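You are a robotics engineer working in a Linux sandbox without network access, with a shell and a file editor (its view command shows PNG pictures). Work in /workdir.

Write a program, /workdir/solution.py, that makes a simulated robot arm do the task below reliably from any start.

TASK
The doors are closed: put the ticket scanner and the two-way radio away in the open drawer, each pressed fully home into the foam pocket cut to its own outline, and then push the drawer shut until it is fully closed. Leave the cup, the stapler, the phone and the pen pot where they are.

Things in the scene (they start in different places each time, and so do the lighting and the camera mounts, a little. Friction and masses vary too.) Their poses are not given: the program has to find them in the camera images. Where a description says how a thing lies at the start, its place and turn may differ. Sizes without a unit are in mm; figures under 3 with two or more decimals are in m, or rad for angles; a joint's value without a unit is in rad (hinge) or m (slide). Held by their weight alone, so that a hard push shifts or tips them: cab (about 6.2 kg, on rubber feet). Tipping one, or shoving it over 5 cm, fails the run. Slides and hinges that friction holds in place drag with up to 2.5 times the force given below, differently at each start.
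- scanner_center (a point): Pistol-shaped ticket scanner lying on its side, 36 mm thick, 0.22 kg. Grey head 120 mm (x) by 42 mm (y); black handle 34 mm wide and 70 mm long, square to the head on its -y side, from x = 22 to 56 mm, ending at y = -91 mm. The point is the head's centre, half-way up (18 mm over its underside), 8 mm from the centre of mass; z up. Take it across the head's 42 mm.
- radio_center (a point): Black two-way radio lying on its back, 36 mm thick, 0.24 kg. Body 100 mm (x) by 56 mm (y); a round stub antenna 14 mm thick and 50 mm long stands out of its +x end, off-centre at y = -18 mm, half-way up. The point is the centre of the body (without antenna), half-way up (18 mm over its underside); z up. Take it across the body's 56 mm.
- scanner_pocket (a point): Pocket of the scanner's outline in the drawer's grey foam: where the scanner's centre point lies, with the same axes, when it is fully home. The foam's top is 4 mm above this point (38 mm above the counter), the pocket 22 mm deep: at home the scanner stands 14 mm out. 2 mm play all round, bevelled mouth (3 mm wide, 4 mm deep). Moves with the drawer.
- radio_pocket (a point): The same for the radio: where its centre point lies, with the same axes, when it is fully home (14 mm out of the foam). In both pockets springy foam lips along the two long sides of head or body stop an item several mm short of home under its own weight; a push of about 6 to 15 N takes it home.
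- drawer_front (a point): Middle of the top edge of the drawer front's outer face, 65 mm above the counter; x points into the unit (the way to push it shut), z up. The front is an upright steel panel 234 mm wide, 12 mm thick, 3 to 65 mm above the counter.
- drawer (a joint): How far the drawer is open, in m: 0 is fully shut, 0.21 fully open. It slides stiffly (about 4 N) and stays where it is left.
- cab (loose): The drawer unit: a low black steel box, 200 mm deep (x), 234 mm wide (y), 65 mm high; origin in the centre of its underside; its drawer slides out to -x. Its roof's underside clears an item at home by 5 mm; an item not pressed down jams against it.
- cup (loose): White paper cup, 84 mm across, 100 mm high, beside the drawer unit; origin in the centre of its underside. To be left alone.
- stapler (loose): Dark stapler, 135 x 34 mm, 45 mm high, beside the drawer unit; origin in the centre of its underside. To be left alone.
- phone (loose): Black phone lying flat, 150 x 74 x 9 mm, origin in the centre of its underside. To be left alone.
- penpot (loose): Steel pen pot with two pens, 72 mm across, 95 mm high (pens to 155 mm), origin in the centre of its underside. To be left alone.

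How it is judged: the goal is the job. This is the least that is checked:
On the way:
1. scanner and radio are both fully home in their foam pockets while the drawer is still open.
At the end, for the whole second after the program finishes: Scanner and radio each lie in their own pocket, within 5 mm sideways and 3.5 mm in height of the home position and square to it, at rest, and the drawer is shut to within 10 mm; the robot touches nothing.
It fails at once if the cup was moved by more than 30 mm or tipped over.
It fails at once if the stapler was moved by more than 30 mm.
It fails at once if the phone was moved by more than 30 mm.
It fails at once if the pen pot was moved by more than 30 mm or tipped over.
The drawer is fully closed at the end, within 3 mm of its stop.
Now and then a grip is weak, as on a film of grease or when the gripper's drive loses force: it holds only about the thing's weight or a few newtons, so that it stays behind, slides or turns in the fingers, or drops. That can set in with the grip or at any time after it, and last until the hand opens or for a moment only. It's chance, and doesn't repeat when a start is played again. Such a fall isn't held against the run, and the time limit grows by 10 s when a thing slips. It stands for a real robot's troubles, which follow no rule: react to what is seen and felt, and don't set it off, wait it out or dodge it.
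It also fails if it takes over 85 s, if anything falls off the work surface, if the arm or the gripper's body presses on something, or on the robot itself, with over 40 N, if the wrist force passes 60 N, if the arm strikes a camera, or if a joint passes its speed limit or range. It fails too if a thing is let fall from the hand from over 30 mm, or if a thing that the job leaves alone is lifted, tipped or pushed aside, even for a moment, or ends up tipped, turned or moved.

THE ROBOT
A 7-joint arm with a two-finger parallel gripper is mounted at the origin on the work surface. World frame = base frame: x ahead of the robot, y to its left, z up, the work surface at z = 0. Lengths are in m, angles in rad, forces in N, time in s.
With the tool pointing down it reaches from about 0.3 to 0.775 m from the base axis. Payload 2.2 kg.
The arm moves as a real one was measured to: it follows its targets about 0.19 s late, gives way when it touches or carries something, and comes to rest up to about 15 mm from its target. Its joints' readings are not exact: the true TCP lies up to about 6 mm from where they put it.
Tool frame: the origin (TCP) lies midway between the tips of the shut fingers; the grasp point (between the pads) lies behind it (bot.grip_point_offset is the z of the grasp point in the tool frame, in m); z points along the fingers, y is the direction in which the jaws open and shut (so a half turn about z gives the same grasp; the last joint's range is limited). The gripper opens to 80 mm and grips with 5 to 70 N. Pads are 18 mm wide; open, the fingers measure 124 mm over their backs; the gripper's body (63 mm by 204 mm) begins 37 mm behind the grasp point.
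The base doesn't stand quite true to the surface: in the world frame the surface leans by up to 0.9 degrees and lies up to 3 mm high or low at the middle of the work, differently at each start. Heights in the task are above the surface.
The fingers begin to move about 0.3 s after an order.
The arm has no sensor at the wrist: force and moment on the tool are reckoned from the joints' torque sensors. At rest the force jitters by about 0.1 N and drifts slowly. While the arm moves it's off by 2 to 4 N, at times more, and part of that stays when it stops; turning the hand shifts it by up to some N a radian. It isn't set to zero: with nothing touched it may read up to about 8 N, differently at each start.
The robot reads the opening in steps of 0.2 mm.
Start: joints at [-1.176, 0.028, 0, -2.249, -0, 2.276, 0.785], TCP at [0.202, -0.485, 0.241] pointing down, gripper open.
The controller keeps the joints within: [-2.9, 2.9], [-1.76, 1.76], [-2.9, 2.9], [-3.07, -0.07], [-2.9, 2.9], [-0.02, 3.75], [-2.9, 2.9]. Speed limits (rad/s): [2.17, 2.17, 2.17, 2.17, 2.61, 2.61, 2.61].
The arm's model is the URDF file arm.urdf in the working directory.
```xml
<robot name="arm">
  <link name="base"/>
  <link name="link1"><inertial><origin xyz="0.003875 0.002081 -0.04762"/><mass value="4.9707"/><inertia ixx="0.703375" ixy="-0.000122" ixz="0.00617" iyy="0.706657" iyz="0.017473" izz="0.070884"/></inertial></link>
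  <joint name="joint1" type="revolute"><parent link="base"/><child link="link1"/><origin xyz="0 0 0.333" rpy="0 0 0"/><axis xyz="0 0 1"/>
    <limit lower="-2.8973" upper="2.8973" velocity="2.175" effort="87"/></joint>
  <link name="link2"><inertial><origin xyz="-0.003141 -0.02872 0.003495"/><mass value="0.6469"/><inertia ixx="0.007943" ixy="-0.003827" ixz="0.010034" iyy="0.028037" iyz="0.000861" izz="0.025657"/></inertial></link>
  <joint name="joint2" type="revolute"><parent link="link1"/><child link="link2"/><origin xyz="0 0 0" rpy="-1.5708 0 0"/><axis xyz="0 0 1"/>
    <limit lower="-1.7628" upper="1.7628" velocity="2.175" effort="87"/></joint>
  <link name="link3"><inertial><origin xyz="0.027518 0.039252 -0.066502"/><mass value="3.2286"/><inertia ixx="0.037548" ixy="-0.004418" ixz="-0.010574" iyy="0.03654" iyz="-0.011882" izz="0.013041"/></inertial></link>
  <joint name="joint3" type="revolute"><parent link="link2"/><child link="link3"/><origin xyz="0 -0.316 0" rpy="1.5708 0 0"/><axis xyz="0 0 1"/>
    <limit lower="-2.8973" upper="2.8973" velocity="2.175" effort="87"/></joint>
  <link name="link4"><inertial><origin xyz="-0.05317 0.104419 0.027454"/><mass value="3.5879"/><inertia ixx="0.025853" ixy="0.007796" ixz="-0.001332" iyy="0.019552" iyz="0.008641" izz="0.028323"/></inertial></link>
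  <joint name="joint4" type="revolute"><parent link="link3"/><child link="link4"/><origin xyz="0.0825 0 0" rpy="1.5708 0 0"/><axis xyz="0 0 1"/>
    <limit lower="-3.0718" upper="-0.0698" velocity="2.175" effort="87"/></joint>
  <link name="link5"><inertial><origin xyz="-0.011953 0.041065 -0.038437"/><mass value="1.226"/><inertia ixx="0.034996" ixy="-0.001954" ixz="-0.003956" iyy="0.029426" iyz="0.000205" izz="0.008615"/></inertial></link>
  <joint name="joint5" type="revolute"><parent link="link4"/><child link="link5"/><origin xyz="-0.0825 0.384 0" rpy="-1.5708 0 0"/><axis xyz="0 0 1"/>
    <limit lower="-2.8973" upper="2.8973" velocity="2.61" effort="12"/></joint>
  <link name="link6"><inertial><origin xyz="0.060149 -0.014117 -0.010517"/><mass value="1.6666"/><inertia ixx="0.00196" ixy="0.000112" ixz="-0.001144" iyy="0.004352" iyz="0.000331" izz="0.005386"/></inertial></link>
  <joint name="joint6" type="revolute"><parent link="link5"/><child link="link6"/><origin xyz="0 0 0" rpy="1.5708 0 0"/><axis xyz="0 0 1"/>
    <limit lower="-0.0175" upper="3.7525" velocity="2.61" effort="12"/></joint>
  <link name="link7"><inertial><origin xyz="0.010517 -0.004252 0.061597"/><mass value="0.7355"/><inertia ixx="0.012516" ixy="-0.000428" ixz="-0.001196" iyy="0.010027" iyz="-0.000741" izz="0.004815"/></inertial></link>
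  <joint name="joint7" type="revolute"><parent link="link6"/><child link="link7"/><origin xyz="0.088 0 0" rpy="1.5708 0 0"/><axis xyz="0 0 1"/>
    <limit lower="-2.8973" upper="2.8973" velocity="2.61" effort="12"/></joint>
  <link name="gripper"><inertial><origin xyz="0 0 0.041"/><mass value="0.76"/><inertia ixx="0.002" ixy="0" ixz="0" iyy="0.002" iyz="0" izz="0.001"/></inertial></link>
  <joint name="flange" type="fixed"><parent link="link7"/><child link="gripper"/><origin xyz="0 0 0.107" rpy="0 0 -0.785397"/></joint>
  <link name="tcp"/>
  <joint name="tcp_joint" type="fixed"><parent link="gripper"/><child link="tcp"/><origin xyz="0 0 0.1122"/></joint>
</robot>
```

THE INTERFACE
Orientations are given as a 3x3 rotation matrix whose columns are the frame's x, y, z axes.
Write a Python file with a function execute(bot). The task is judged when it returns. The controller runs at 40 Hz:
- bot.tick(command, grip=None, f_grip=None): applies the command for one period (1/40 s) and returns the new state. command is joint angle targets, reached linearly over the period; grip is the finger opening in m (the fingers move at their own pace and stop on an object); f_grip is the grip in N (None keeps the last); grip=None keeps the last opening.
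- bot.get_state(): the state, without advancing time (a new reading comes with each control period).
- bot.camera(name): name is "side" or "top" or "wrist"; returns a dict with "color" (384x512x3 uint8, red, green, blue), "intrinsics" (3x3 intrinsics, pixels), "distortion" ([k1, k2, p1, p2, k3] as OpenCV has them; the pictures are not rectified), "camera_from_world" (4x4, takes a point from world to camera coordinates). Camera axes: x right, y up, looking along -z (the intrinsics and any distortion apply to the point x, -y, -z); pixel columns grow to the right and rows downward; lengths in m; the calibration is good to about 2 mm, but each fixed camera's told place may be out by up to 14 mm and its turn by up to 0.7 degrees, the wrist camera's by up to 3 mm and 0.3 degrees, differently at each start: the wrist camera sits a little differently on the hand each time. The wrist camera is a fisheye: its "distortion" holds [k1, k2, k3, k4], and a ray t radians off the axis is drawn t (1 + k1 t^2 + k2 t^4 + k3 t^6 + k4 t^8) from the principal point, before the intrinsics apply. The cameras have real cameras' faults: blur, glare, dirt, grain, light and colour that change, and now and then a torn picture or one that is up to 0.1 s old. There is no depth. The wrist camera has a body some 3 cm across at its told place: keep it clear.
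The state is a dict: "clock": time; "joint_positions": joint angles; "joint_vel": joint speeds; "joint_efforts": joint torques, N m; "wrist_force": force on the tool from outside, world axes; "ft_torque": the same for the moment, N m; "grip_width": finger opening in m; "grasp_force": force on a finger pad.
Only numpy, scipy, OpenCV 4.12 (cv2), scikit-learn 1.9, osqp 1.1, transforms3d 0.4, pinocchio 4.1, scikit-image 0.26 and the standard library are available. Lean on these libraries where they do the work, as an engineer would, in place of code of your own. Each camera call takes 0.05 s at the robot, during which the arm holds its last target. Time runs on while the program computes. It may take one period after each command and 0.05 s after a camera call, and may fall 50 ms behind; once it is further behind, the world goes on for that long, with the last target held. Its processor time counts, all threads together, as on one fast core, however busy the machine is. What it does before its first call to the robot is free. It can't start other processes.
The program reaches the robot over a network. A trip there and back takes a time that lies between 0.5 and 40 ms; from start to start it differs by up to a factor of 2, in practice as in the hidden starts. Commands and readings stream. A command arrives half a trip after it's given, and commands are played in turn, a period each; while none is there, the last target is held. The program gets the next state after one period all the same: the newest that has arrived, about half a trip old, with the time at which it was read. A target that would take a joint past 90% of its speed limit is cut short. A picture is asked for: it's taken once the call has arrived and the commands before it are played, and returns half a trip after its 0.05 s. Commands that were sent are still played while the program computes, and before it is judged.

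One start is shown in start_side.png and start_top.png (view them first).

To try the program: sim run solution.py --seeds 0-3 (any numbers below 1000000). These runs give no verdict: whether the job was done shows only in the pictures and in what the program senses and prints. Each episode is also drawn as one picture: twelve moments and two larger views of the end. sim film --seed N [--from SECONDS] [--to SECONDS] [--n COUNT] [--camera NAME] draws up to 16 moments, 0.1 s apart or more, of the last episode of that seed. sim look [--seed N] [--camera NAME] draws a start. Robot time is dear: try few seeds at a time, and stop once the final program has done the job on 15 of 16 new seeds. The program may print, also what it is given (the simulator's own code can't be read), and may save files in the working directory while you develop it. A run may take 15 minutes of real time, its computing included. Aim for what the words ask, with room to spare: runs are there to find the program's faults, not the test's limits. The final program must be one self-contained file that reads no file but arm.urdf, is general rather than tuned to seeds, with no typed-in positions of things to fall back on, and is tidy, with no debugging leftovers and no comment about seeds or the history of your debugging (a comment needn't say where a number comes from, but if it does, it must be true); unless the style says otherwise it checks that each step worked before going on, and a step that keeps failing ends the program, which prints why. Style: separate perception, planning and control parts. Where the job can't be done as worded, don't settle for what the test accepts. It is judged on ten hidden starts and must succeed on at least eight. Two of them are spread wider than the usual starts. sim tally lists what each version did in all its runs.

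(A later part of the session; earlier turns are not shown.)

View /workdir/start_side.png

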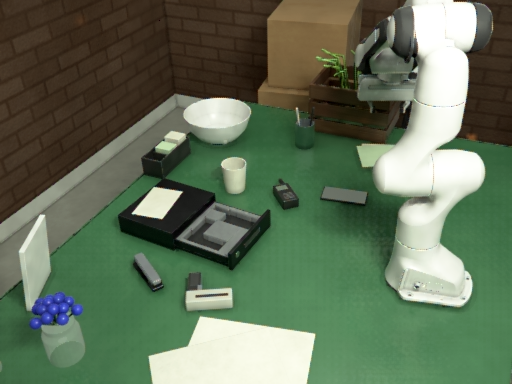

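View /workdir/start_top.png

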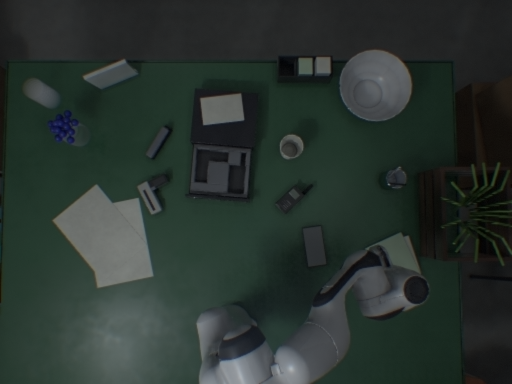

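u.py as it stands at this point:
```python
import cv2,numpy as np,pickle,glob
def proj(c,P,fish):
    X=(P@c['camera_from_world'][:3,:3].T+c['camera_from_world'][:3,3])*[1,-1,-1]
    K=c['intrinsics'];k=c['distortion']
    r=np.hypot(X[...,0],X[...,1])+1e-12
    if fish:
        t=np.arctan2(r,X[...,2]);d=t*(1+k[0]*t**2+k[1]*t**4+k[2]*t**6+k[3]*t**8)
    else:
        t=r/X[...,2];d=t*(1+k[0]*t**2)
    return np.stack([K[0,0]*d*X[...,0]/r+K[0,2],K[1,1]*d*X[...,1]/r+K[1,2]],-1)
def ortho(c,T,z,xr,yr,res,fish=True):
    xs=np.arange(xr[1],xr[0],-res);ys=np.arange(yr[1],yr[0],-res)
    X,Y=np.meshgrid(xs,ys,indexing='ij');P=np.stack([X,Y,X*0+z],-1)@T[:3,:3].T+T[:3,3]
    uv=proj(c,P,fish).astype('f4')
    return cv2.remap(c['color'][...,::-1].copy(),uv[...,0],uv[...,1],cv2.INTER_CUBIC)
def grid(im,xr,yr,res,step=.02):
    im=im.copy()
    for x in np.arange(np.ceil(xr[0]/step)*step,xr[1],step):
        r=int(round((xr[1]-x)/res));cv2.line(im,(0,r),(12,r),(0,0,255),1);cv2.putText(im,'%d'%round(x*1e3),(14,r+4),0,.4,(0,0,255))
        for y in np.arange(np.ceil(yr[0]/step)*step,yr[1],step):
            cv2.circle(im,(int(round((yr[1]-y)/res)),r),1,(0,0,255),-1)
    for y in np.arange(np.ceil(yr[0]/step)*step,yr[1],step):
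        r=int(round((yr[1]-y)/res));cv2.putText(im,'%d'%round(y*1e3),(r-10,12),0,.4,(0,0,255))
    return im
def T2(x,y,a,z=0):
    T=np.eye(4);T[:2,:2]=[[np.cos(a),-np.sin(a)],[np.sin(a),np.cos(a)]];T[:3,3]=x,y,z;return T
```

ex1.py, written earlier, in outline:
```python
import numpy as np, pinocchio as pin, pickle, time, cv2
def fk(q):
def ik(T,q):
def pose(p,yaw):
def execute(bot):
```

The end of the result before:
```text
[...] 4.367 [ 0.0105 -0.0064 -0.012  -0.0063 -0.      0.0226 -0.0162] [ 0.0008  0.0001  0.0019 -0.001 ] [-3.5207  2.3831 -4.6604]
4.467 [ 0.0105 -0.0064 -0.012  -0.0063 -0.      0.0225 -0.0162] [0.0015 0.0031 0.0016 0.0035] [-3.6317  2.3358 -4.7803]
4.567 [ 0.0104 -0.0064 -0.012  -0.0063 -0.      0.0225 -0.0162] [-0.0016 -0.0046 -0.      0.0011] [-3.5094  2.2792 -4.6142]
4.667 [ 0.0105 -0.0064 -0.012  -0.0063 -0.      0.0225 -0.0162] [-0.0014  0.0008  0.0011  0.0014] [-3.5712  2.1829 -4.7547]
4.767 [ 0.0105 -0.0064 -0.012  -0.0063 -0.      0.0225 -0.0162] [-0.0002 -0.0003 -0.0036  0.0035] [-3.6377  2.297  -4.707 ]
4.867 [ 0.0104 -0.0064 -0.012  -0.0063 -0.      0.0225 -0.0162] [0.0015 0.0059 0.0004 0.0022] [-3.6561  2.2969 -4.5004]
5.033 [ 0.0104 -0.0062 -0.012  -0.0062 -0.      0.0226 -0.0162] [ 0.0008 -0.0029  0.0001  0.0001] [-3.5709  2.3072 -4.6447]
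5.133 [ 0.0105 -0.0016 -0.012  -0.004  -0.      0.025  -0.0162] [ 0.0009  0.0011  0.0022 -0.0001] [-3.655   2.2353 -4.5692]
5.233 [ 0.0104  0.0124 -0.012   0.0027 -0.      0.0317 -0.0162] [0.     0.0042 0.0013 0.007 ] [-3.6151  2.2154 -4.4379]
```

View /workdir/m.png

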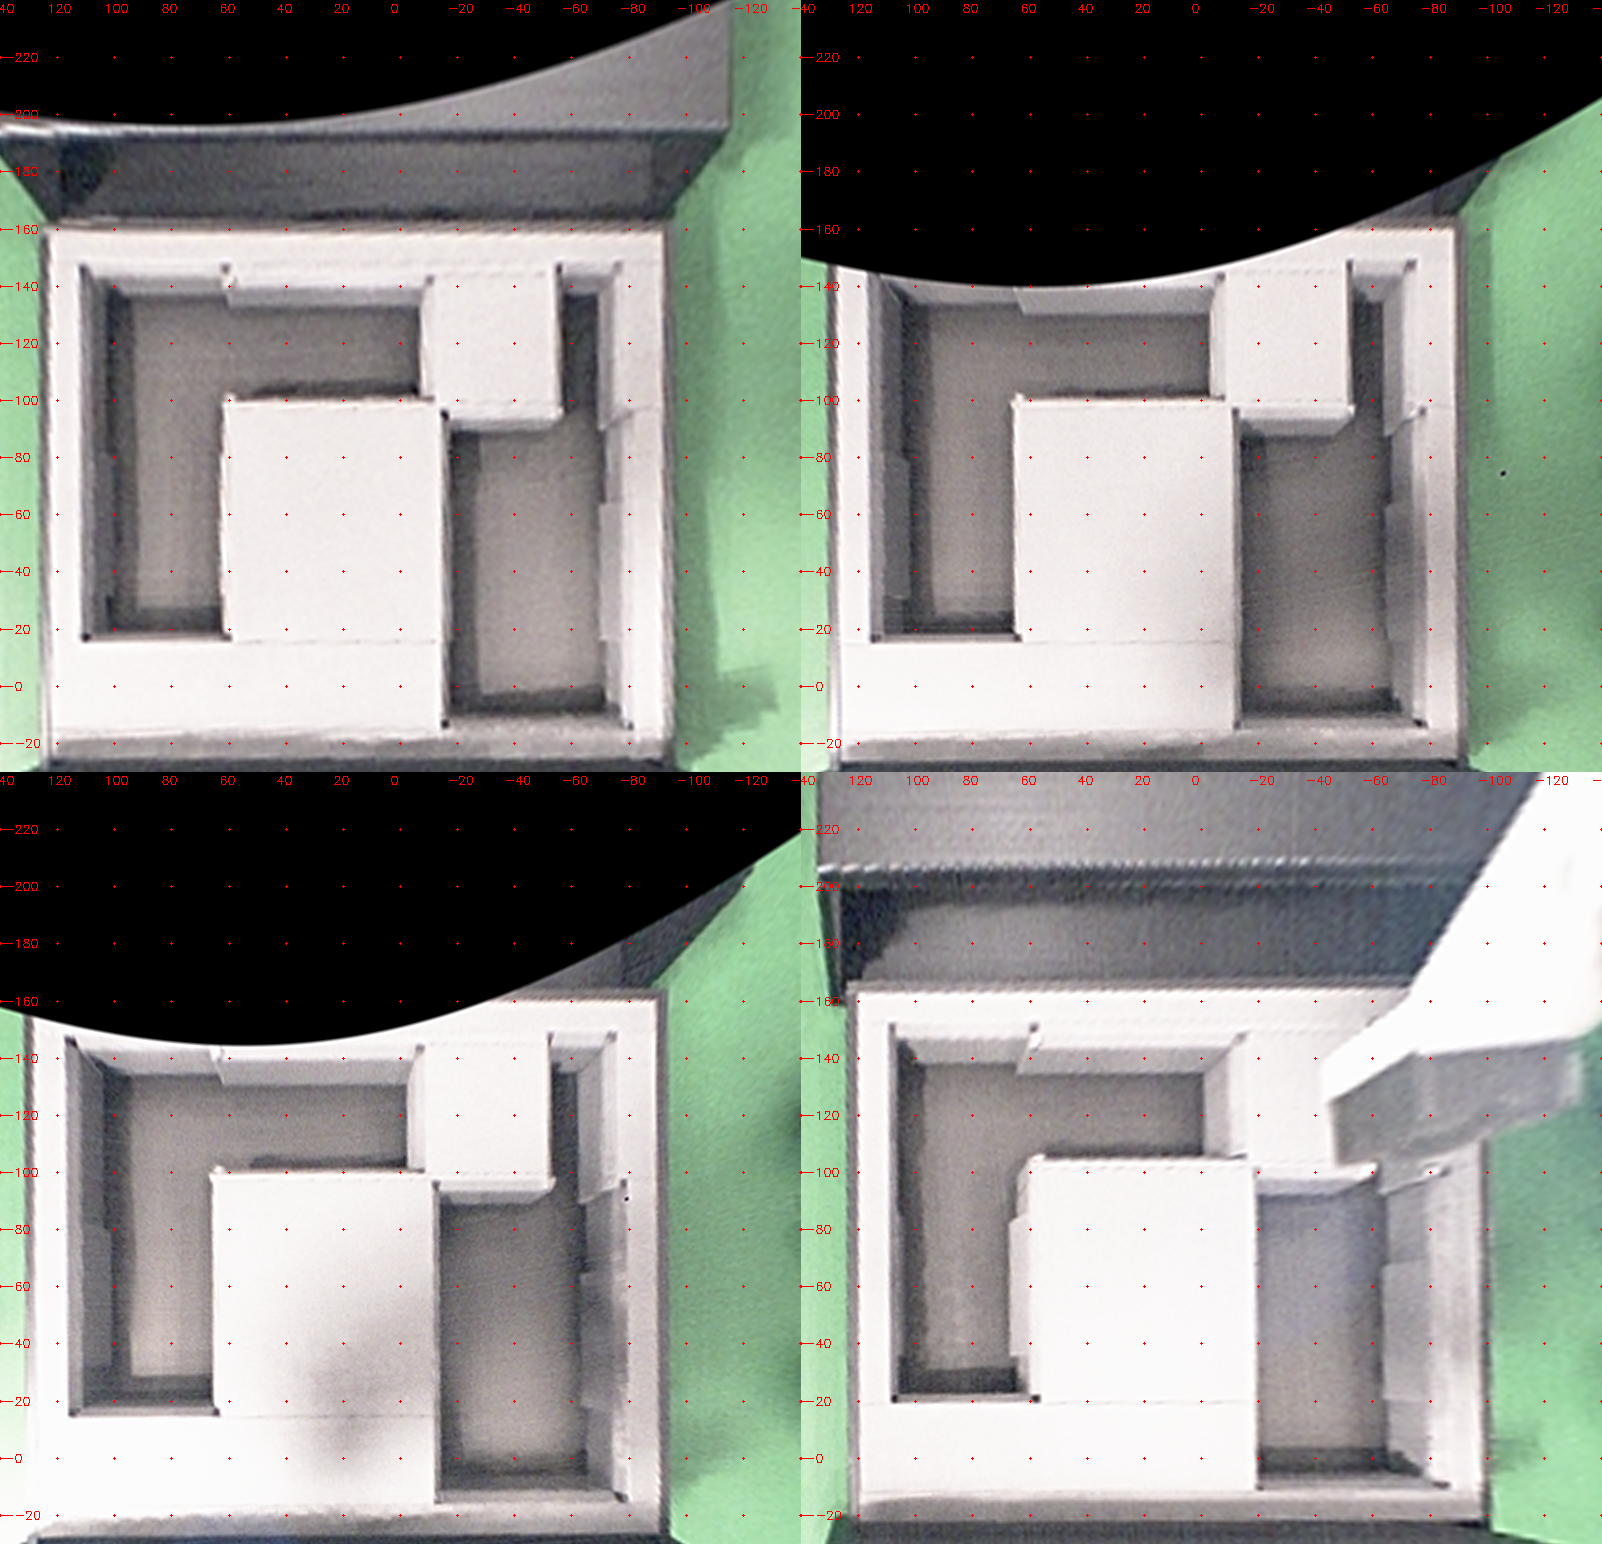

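```bash
cd /workdir; python3 -c "
from u import *
from scipy.signal import savgol_filter as sg
np.set_printoptions(precision=4,suppress=True,linewidth=170)
o,l=pickle.load(open(glob.glob('data/ex1*')[0],'rb'))
qc=np.array([a for a,s in l]);q=np.array([s['joint_positions'] for a,s in l]);t=np.array([s['clock'] for a,s in l])
v=sg(q,7,3,1,.025,axis=0);a=sg(q,9,3,2,.025,axis=0)
print('noise',np.std(np.diff(q[100:110],axis=0),0))
for j in range(7):
  m=abs(v[:,j])>.02
  if m.sum()<10: continue
  e=(qc-q)[:,j];A=np.c_[a[:,j],v[:,j],np.sign(v[:,j]),np.ones(len(e))]
  x=np.linalg.lstsq(A[m],e[m],rcond=None)[0];print(j+1,x,np.std((A@x-e)[m]),m.sum())
"
python3 -c "
from u import *
o,l=pickle.load(open(glob.glob('data/ex1*')[0],'rb'))
xr=(-.08,.12);yr=(-.11,.06);res=.00025
ims=[grid(ortho(o[7][1],T2(.52,.2,-.0),.036,xr,yr,res),xr,yr,res,.01),grid(ortho(o[8][1],T2(.47,-.27,.4),.036,xr,(-.085,.085),res),xr,(-.085,.085),res,.01)]
h=min(i.shape[0] for i in ims)
cv2.imwrite('m.png',np.hstack([i[:h] for i in ims]))"
```

View /workdir/m.png

```text
noise [0. 0. 0. 0. 0. 0. 0.]
1 [ 0.0188  0.1716  0.023  -0.0046] 0.003340763685791511 202
2 [ 0.0311  0.217   0.0194 -0.0135] 0.008654297314905931 161
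3 [ 0.0326 -0.0259 -0.0001 -0.0007] 0.012930593671759472 69
4 [0.0306 0.2584 0.0136 0.0014] 0.009114411826493286 248
6 [ 0.0173  0.1847  0.0246 -0.0021] 0.0037972078469765314 119
7 [ 0.0169  0.1978  0.0124 -0.0034] 0.010883796368784173 256
```

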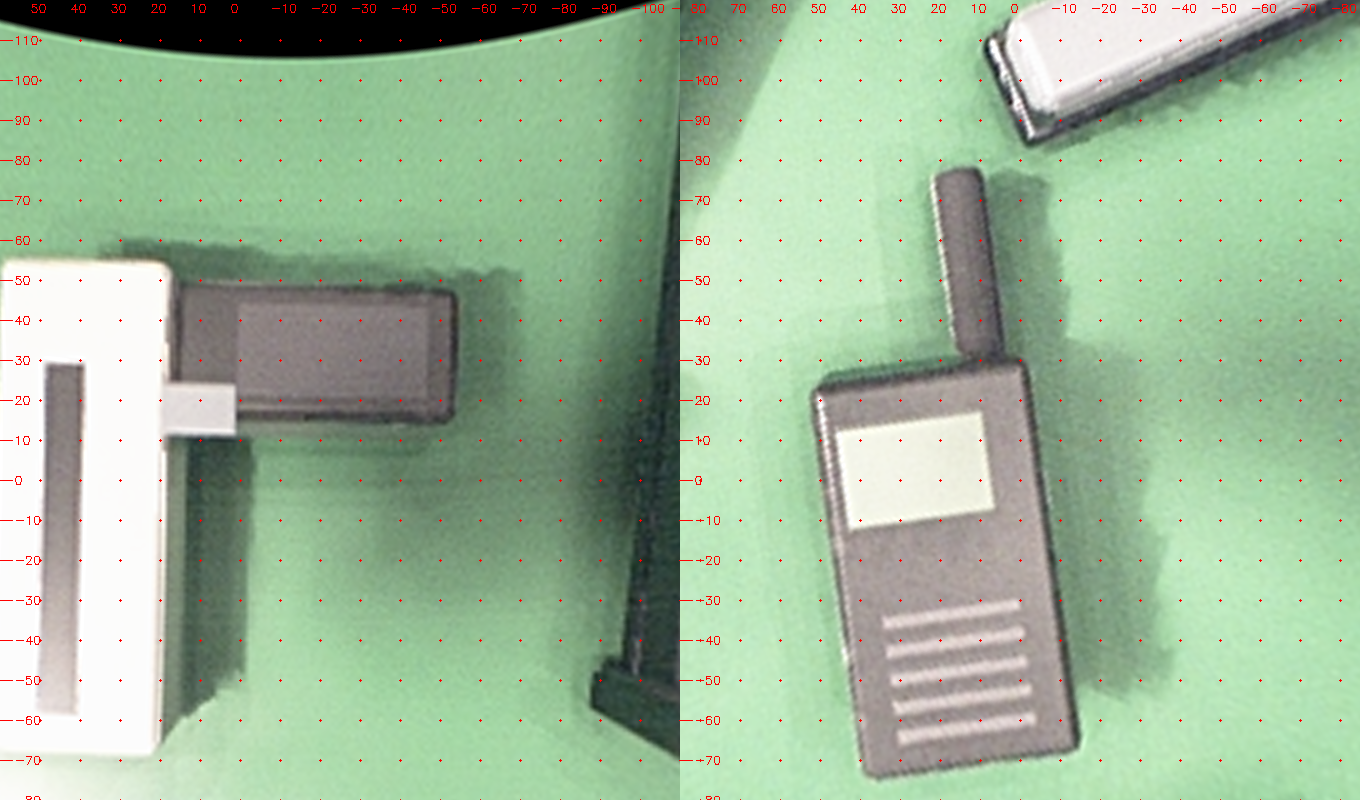

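```bash
cd /workdir; cat > id.py <<'E'
from u import *
import pinocchio as pin,sys
from scipy.signal import savgol_filter as sg
np.set_printoptions(precision=3,suppress=True,linewidth=170)
M=pin.buildModelFromUrdf('arm.urdf');D=M.createData()
o,l=pickle.load(open(glob.glob('data/ex1*')[0],'rb'))
qc0=np.array([a for a,s in l]);q=np.array([s['joint_positions'] for a,s in l]);t=np.array([s['clock'] for a,s in l])
v=sg(q,7,3,1,.025,axis=0);a=sg(q,7,3,2,.025,axis=0)
for fr in('gripper','tcp'):
 for d in (0,.5,1,1.5,2):
  qc=np.array([np.interp(np.arange(len(q))-d,np.arange(len(q)),qc0[:,j]) for j in range(7)]).T
  A=[];y=[]
  for i in range(len(q)):
    J=pin.computeFrameJacobian(M,D,q[i],M.getFrameId(fr),pin.LOCAL_WORLD_ALIGNED);e=qc[i]-q[i]
    Kt=J[:3].T@J[:3];Kr=J[3:].T@J[3:]
    tau=pin.rnea(M,D,q[i],v[i],a[i])-pin.computeGeneralizedGravity(M,D.copy(),q[i])
    R=np.c_[np.diag(e),Kt@e,Kr@e,-np.diag(v[i]),-Kt@v[i],-Kr@v[i],-np.diag(np.sign(v[i])),-a[i]]
    for j in range(7):
        if abs(v[i,j])>.015:A.append(R[j]);y.append(tau[j])
  A=np.array(A);y=np.array(y)
  x0=np.r_[40,30,50,25,35,25,10,400,15,4,6,5,5,3,2,1,37,2]
  for kx in (400,750):
    x0[7]=kx
    r=y-A[:,:18]@x0;x=np.linalg.lstsq(A[:,18:],r,rcond=None)[0];print(fr,d,kx,np.std(A[:,18:]@x-r),x)
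  x0[7]=400
  W=np.diag(1/np.r_[x0*.3,np.ones(8)*10])*1.
  x=np.linalg.lstsq(np.r_[A,W],np.r_[y,W@np.r_[x0,np.zeros(8)]],rcond=None)[0];print('   ',np.std(A@x-y),x)
E
python3 id.py
```

```text
gripper 0 400 2.6342574423966485 [ 6.23   1.766  6.408  1.192 -0.     1.039  1.415  0.949]
gripper 0 750 6.172351472166562 [13.624  3.072 18.059  2.538 -0.     0.706  1.419  1.868]
    0.2942612198726608 [ 22.561  15.778  55.043  17.704  35.     14.123   7.358 165.521   4.017   5.097   3.614   4.618   3.375   3.      2.256   1.101  21.798   1.172   0.894   0.613   0.56
   0.496   0.      0.407   0.253   0.11 ]
gripper 0.5 400 2.2560352926435305 [ 5.451  1.672  5.421  1.086 -0.     1.015  1.258  0.795]
gripper 0.5 750 5.559662007959305 [12.358  2.937 16.271  2.369 -0.     0.699  1.261  1.634]
    0.3013778779068634 [ 24.739  15.155  54.827  18.261  35.     14.885   7.494 179.529   4.393   5.257   3.473   4.596   3.4     3.      2.259   1.082  22.305   1.16    0.878   0.603   0.546
   0.503  -0.      0.424   0.242   0.089]
gripper 1 400 1.8836883234974335 [ 4.673  1.578  4.434  0.981 -0.     0.991  1.1    0.641]
gripper 1 750 4.9507944367238235 [11.091  2.803 14.482  2.2   -0.     0.692  1.104  1.401]
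    0.3115117216978273 [ 27.39   14.22   54.47   18.762  35.     15.697   7.575 195.586   4.82    5.451   3.298   4.567   3.41    3.      2.259   1.057  22.838   1.141   0.858   0.589   0.525
   0.509  -0.      0.442   0.229   0.064]
gripper 1.5 400 1.5157978671100203 [ 3.889  1.48   3.46   0.874 -0.     0.966  0.943  0.503]
gripper 1.5 750 4.337261211878191 [ 9.817  2.663 12.717  2.028 -0.     0.684  0.946  1.19 ]
    0.3244781132468368 [ 30.372  13.135  53.994  19.199  35.     16.599   7.653 211.598   5.226   5.623   3.105   4.533   3.392   3.      2.254   1.027  22.951   1.108   0.845   0.572   0.501
   0.515  -0.      0.461   0.216   0.038]
gripper 2 400 1.1665379998642036 [ 3.105  1.382  2.485  0.767 -0.     0.941  0.785  0.365]
gripper 2 750 3.729996159839566 [ 8.543  2.523 10.951  1.856 -0.     0.677  0.788  0.98 ]
    0.34176276053452065 [ 33.967  11.652  53.377  19.535  35.     17.573   7.663 229.539   5.717   5.82    2.877   4.49    3.352   3.      2.245   0.994  22.971   1.07    0.827   0.548   0.469
   0.519  -0.      0.482   0.201   0.006]
tcp 0 400 2.636133979597979 [ 6.195  1.325  6.366  1.409 -0.     1.197  1.415  0.942]
tcp 0 750 6.150759440328779 [13.535  2.112 17.95   3.075 -0.     0.98   1.419  1.857]
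    0.3110465539185831 [ 25.358  19.574  57.132  14.247  35.     13.634   7.279 152.182   3.521   5.689   3.953   4.552   3.012   3.      2.33    1.083  19.063   1.08    0.922   0.596   0.534
   0.452  -0.      0.424   0.243   0.101]
tcp 0.5 400 2.262770440558184 [ 5.42   1.249  5.382  1.288 -0.     1.172  1.257  0.789]
tcp 0.5 750 5.543542186428299 [12.275  2.012 16.168  2.877 -0.     0.972  1.261  1.624]
    0.3204647591762459 [ 28.045  19.333  56.935  14.61   35.     14.4     7.394 163.349   3.789   5.907   3.825   4.521   3.035   3.      2.342   1.059  19.251   1.055   0.911   0.584   0.513
   0.457   0.      0.443   0.231   0.078]
tcp 1 400 1.8963958316904812 [ 4.645  1.173  4.399  1.167 -0.     1.148  1.1    0.636]
tcp 1 750 4.940644222657289 [11.015  1.911 14.387  2.679 -0.     0.964  1.104  1.391]
    0.3330931901802861 [ 31.312  18.853  56.612  14.904  35.     15.225   7.451 175.743   4.091   6.165   3.664   4.481   3.045   3.      2.352   1.031  19.402   1.022   0.897   0.567   0.484
   0.461  -0.      0.464   0.215   0.051]
tcp 1.5 400 1.5364607418122334 [ 3.865  1.093  3.429  1.045 -0.     1.123  0.943  0.498]
tcp 1.5 750 4.333963357906862 [ 9.748  1.807 12.629  2.477 -0.     0.956  0.946  1.182]
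    0.3481703568636707 [ 34.954  18.253  56.201  15.153  35.     16.162   7.509 187.644   4.369   6.393   3.481   4.438   3.031   3.      2.357   0.999  19.154   0.978   0.89    0.548   0.453
   0.464  -0.      0.486   0.201   0.022]
tcp 2 400 1.1982807605162922 [ 3.084  1.014  2.458  0.922 -0.     1.098  0.785  0.36 ]
tcp 2 750 3.7346077036063283 [ 8.48   1.702 10.87   2.276 -0.     0.949  0.788  0.972]
    0.36760829777107557 [ 39.297  17.342  55.702  15.304  35.     17.192   7.504 200.353   4.728   6.644   3.264   4.383   2.998   3.      2.36    0.963  18.754   0.933   0.88    0.522   0.415
   0.466  -0.      0.511   0.184  -0.013]
```

```bash
cd /workdir; sed -i 's/for d in (0,.5,1,1.5,2)/for d in (3,3.5,4,4.5,5,5.5,6)/; s/for fr in(.gripper.,.tcp.)/for fr in("gripper",)/' id.py; python3 id.py
```

```text
gripper 3 400 0.6473531511842644 [ 1.529  1.179  0.569  0.55  -0.     0.891  0.47   0.122]
gripper 3 750 2.5337315399727665 [ 5.983  2.234  7.481  1.507 -0.     0.663  0.472  0.609]
    0.38745713141385946 [ 42.14    7.959  52.029  19.902  35.     19.856   7.666 264.138   6.918   6.075   2.383   4.38    3.177   3.      2.205   0.924  21.488   0.98    0.793   0.487   0.397
   0.521   0.      0.531   0.175  -0.07 ]
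gripper 3.5 400 0.6527093744560484 [ 0.738  1.075 -0.369  0.439 -0.     0.865  0.312  0.018]
gripper 3.5 750 1.965525726484122 [ 4.699  2.086  5.782  1.33  -0.     0.656  0.314  0.451]
    0.41492682902080286 [ 46.158   5.854  51.491  19.95   35.     21.186   7.723 278.698   7.706   6.057   2.14    4.317   3.043   3.      2.17    0.891  19.775   0.936   0.771   0.449   0.362
   0.518  -0.      0.56    0.167  -0.113]
gripper 4 400 0.8696608591509133 [-0.053  0.97  -1.306  0.329 -0.     0.84   0.154 -0.085]
gripper 4 750 1.4575132446073489 [ 3.415  1.937  4.084  1.153 -0.     0.649  0.156  0.293]
    0.44932029539260254 [ 49.619   3.398  51.291  19.883  35.     22.653   7.844 291.459   8.839   5.924   1.895   4.237   2.881   3.      2.126   0.864  17.48    0.906   0.727   0.404   0.325
   0.511   0.      0.596   0.164  -0.167]
gripper 4.5 400 1.1883613940987692 [-0.845  0.864 -2.221  0.218 -0.     0.814 -0.004 -0.17 ]
gripper 4.5 750 1.0941307614730025 [ 2.128  1.785  2.43   0.974 -0.     0.643 -0.002  0.163]
    0.48230120403428034 [ 51.511   1.198  51.419  19.834  35.     24.224   8.164 297.966  10.091   5.584   1.701   4.163   2.694   3.      2.063   0.838  14.312   0.871   0.672   0.359   0.298
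   0.501   0.      0.635   0.17   -0.22 ]
gripper 5 400 1.5475186189035508 [-1.638  0.757 -3.135  0.106 -0.     0.788 -0.162 -0.255]
gripper 5 750 1.045621120447718 [ 0.842  1.632  0.775  0.795 -0.     0.636 -0.16   0.033]
    0.5204619253345611 [ 50.836  -0.988  52.181  19.781  35.     25.915   8.759 298.177  11.765   5.064   1.542   4.075   2.485   3.      1.982   0.815  10.458   0.848   0.58    0.307   0.273
   0.486   0.      0.681   0.187  -0.284]
gripper 5.5 400 1.9248133769146332 [-2.431  0.647 -4.022 -0.006  0.     0.762 -0.32  -0.32 ]
gripper 5.5 750 1.3470877765466238 [-0.445  1.476 -0.83   0.615 -0.     0.63  -0.318 -0.066]
    0.5505935942422254 [ 47.991  -2.579  52.984  19.838  35.     27.5     9.55  291.329  13.313   4.419   1.448   4.003   2.263   3.      1.876   0.775   6.224   0.792   0.48    0.261   0.258
   0.469   0.      0.719   0.207  -0.338]
gripper 6 400 2.3116834446779984 [-3.224  0.538 -4.909 -0.118  0.     0.736 -0.478 -0.385]
gripper 6 750 1.8336841370085142 [-1.733  1.321 -2.435  0.435 -0.     0.624 -0.477 -0.166]
    0.5807337345088214 [ 41.75   -3.778  54.178  19.979  35.     28.992  10.65  276.235  15.065   3.713   1.399   3.927   2.024   3.      1.746   0.718   1.757   0.725   0.348   0.213   0.241
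   0.448  -0.      0.756   0.235  -0.397]
```

```bash
cd /workdir; cat > armsim.py <<'E'
import numpy as np,pinocchio as pin
M=pin.buildModelFromUrdf('arm.urdf');D=M.createData();FG=M.getFrameId('gripper')
KQ=np.array([40,30,50,25,35,25,10.]);KD=np.array([4,6,5,5,3,2,1.])
class Arm:
    def __init__(s,q,p):
        s.q=q.copy();s.v=np.zeros(7);s.h=[q.copy()]*12;s.p=p;s.lp=q.copy();s.fr=np.zeros(7);s.ext=np.zeros(7)
    def step(s,qc,n=3):
        p=s.p;s.h=s.h[1:]+[qc.copy()];dt=.025/n
        J=pin.computeFrameJacobian(M,D,s.q,FG,pin.LOCAL_WORLD_ALIGNED);Kt=J[:3].T@J[:3];Kr=J[3:].T@J[3:]
        K=np.diag(KQ*p[0])+p[1]*400*Kt+p[2]*15*Kr;B=np.diag(KD*p[3])+p[4]*37*Kt+p[5]*2*Kr
        H=pin.crba(M,D,s.q);H=np.triu(H)+np.triu(H,1).T+np.eye(7)*abs(p[8])
        c=pin.nonLinearEffects(M,D,s.q,s.v)-pin.computeGeneralizedGravity(M,D,s.q)
        A=np.linalg.inv(H+dt*B);f=abs(p[9:16]);b=p[16:23]
        for k in range(n):
            x=10+(k+1)/n-np.clip(p[6],0,9);i=min(int(x),10);u=s.h[i]+(s.h[i+1]-s.h[i])*(x-i)
            s.lp+=(u-s.lp)*dt/(dt+abs(p[7]))
            v=A@(H@s.v+dt*(K@(s.lp-s.q)-c+b+s.ext+s.fr))
            for it in range(6):
                for j in range(7):
                    nw=min(f[j],max(-f[j],s.fr[j]-v[j]/(A[j,j]*dt)));v+=A[:,j]*dt*(nw-s.fr[j]);s.fr[j]=nw
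            s.v=v;s.q=s.q+dt*v
        return s.q.copy()
if __name__=='__main__':
    import pickle,glob
    from scipy.optimize import least_squares
    np.set_printoptions(precision=3,suppress=True,linewidth=170)
    o,l=pickle.load(open(glob.glob('data/ex1*')[0],'rb'))
    qc=np.array([a for a,s in l]);q=np.array([s['joint_positions'] for a,s in l])
    p0=np.r_[1,1,1,1,1,1,2.5,.02,.1,[.8,1,.6,.7,.4,.5,.3],np.zeros(7)]
    def r(p):
        a=Arm(q[0],p);return np.r_[(np.array([a.step(c) for c in qc])-q).ravel(),(p-p0)*.01,(p[0]-1)]
    x=least_squares(r,p0,diff_step=None,x_scale=.1,max_nfev=12,jac=lambda p:np.array([(r(p+.01*e)-r0)/.01 for r0 in [r(p)] for e in np.eye(len(p))]).T).x
    print(x,np.std(r(x)));np.save('armp.npy',x)
E
time OMP_NUM_THREADS=1 python3 armsim.py
```

```text
[ 0.996  1.12   1.36   1.045  0.873  1.074  2.547  0.043  0.028  1.023  1.006  0.413  0.71   0.4    0.823  0.384  0.238  1.181  0.029 -0.887 -0.011 -0.267  0.093] 0.0011250928766341256

real	1m38.298s
user	1m38.096s
sys	0m0.165s
```

```bash
cd /workdir; cat > tune.py <<'E'
from armsim import *
from ex1 import fk,ik,pose
import itertools
p=np.load('armp.npy');FR=np.array([1,1,.45,.7,.4,.8,.38])
def run(kp,ki,fc,e0,lagn,seed,v0=.02):
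    rg=np.random.default_rng(seed);pp=p.copy();pp[9:16]*=rg.uniform(.75,1.25,7);pp[16:]=rg.normal(0,1,7)*[.4,1.2,.3,.9,.1,.25,.1];pp[6]+=rg.uniform(-.3,.7)
    q=ik(pose((.42,0,.25),0),np.array([0,0,0,-2.2,0,2.2,.78]));a=Arm(q,pp);I=np.zeros(7);H=[q]*10;qm=q.copy();res=[];qd=q
    for P,y,T in [((.42,0,.25),0,1),((.45,.2,.16),.5,1.3),((.5,.22,.08),.6,.8),((.5,.22,.02),.6,.8),((.5,.22,.11),.6,.8),((.56,.05,.11),0,1.3),((.56,.05,.065),0,.7),((.563,.048,.065),0.02,.4)]:
        q1=ik(pose(P,y),qd);q0=qd;N=int(T*40);E=[]
        for i in range(1,N+41):
            u=min(1,i/N);u=u**3*(10-15*u+6*u*u);qn=q0+(q1-q0)*u;vd=(qn-qd)*40;ad=(qn-2*qd+H[-2])*1600;qd=qn;H.append(qd)
            e=H[-1-lagn]-qm
            J=pin.computeFrameJacobian(M,D,qm,FG,pin.LOCAL_WORLD_ALIGNED);Kt=J[:3].T@J[:3];Kr=J[3:].T@J[3:]
            K=np.diag(KQ)+450*Kt+20*Kr;B=np.diag(KD)+33*Kt+2*Kr
            Hm=pin.crba(M,D,qm);Hm=np.triu(Hm)+np.triu(Hm,1).T
            I+=ki*K@np.clip(e,-.01,.01)/40
            qc=qd+kp*e+np.linalg.solve(K,B@vd+Hm@ad+fc*FR*np.clip(vd/v0+e/e0,-1,1)+I)
            qm=a.step(qc);C=fk(qm);R=fk(H[-lagn]);E.append([np.linalg.norm(C[:3,3]-R[:3,3])*1e3,np.degrees(np.linalg.norm(pin.log3(C[:3,:3]@R[:3,:3].T)))])
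        E=np.array(E);res.append(np.r_[E[:N,0].max(),E[N+8],E[N+16],E[-1]])
    return np.array(res)[1:]
for kp,ki,fc,e0,lagn in [(0,0,0,1,5),(0,2.5,.7,.002,5),(.4,3,.7,.002,5),(.4,3,.7,.004,5),(.4,3,.6,.001,5),(.6,4,.6,.002,5),(.3,2,.8,.003,5),(.4,3,.7,.002,4),(.4,4,.5,.002,5),(.4,3,.9,.005,5)]:
    r=np.concatenate([run(kp,ki,fc,e0,lagn,s) for s in range(3)]);print(kp,ki,fc,e0,lagn,r.mean(0).round(2),r.max(0).round(2))
E
OMP_NUM_THREADS=1 python3 tune.py
```

```text
0 0 0 1 5 [9.31 6.55 1.17 6.54 1.17 6.54 1.17] [16.46 12.02  1.75 12.02  1.75 12.02  1.75]
0 2.5 0.7 0.002 5 [3.79 1.82 0.23 1.35 0.17 0.65 0.12] [9.46 3.27 0.68 2.75 0.38 1.97 0.26]
0.4 3 0.7 0.002 5 [3.37 1.45 0.15 1.06 0.14 0.68 0.09] [8.27 3.01 0.36 1.98 0.25 1.68 0.21]
0.4 3 0.7 0.004 5 [3.35 1.5  0.19 1.03 0.17 0.58 0.11] [8.26 3.29 0.4  1.93 0.32 1.56 0.22]
0.4 3 0.6 0.001 5 [3.92 1.54 0.15 1.08 0.12 0.7  0.08] [8.88 3.67 0.51 2.38 0.21 1.63 0.23]
0.6 4 0.6 0.002 5 [3.86 1.6  0.17 1.12 0.15 0.55 0.1 ] [8.32 3.64 0.41 2.55 0.25 1.17 0.3 ]
0.3 2 0.8 0.003 5 [2.87 1.18 0.16 0.88 0.15 0.64 0.12] [8.08 2.51 0.41 1.83 0.33 1.76 0.23]
0.4 3 0.7 0.002 4 [6.33 2.61 0.34 1.64 0.29 0.68 0.12] [12.    4.84  0.64  4.34  0.62  1.6   0.23]
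0.4 4 0.5 0.002 5 [4.56 1.97 0.2  1.31 0.16 0.61 0.1 ] [9.23 5.07 0.63 2.36 0.29 1.38 0.31]
0.4 3 0.9 0.005 5 [3.01 1.19 0.18 1.05 0.18 0.58 0.11] [7.09 2.42 0.36 1.91 0.36 1.28 0.2 ]
```

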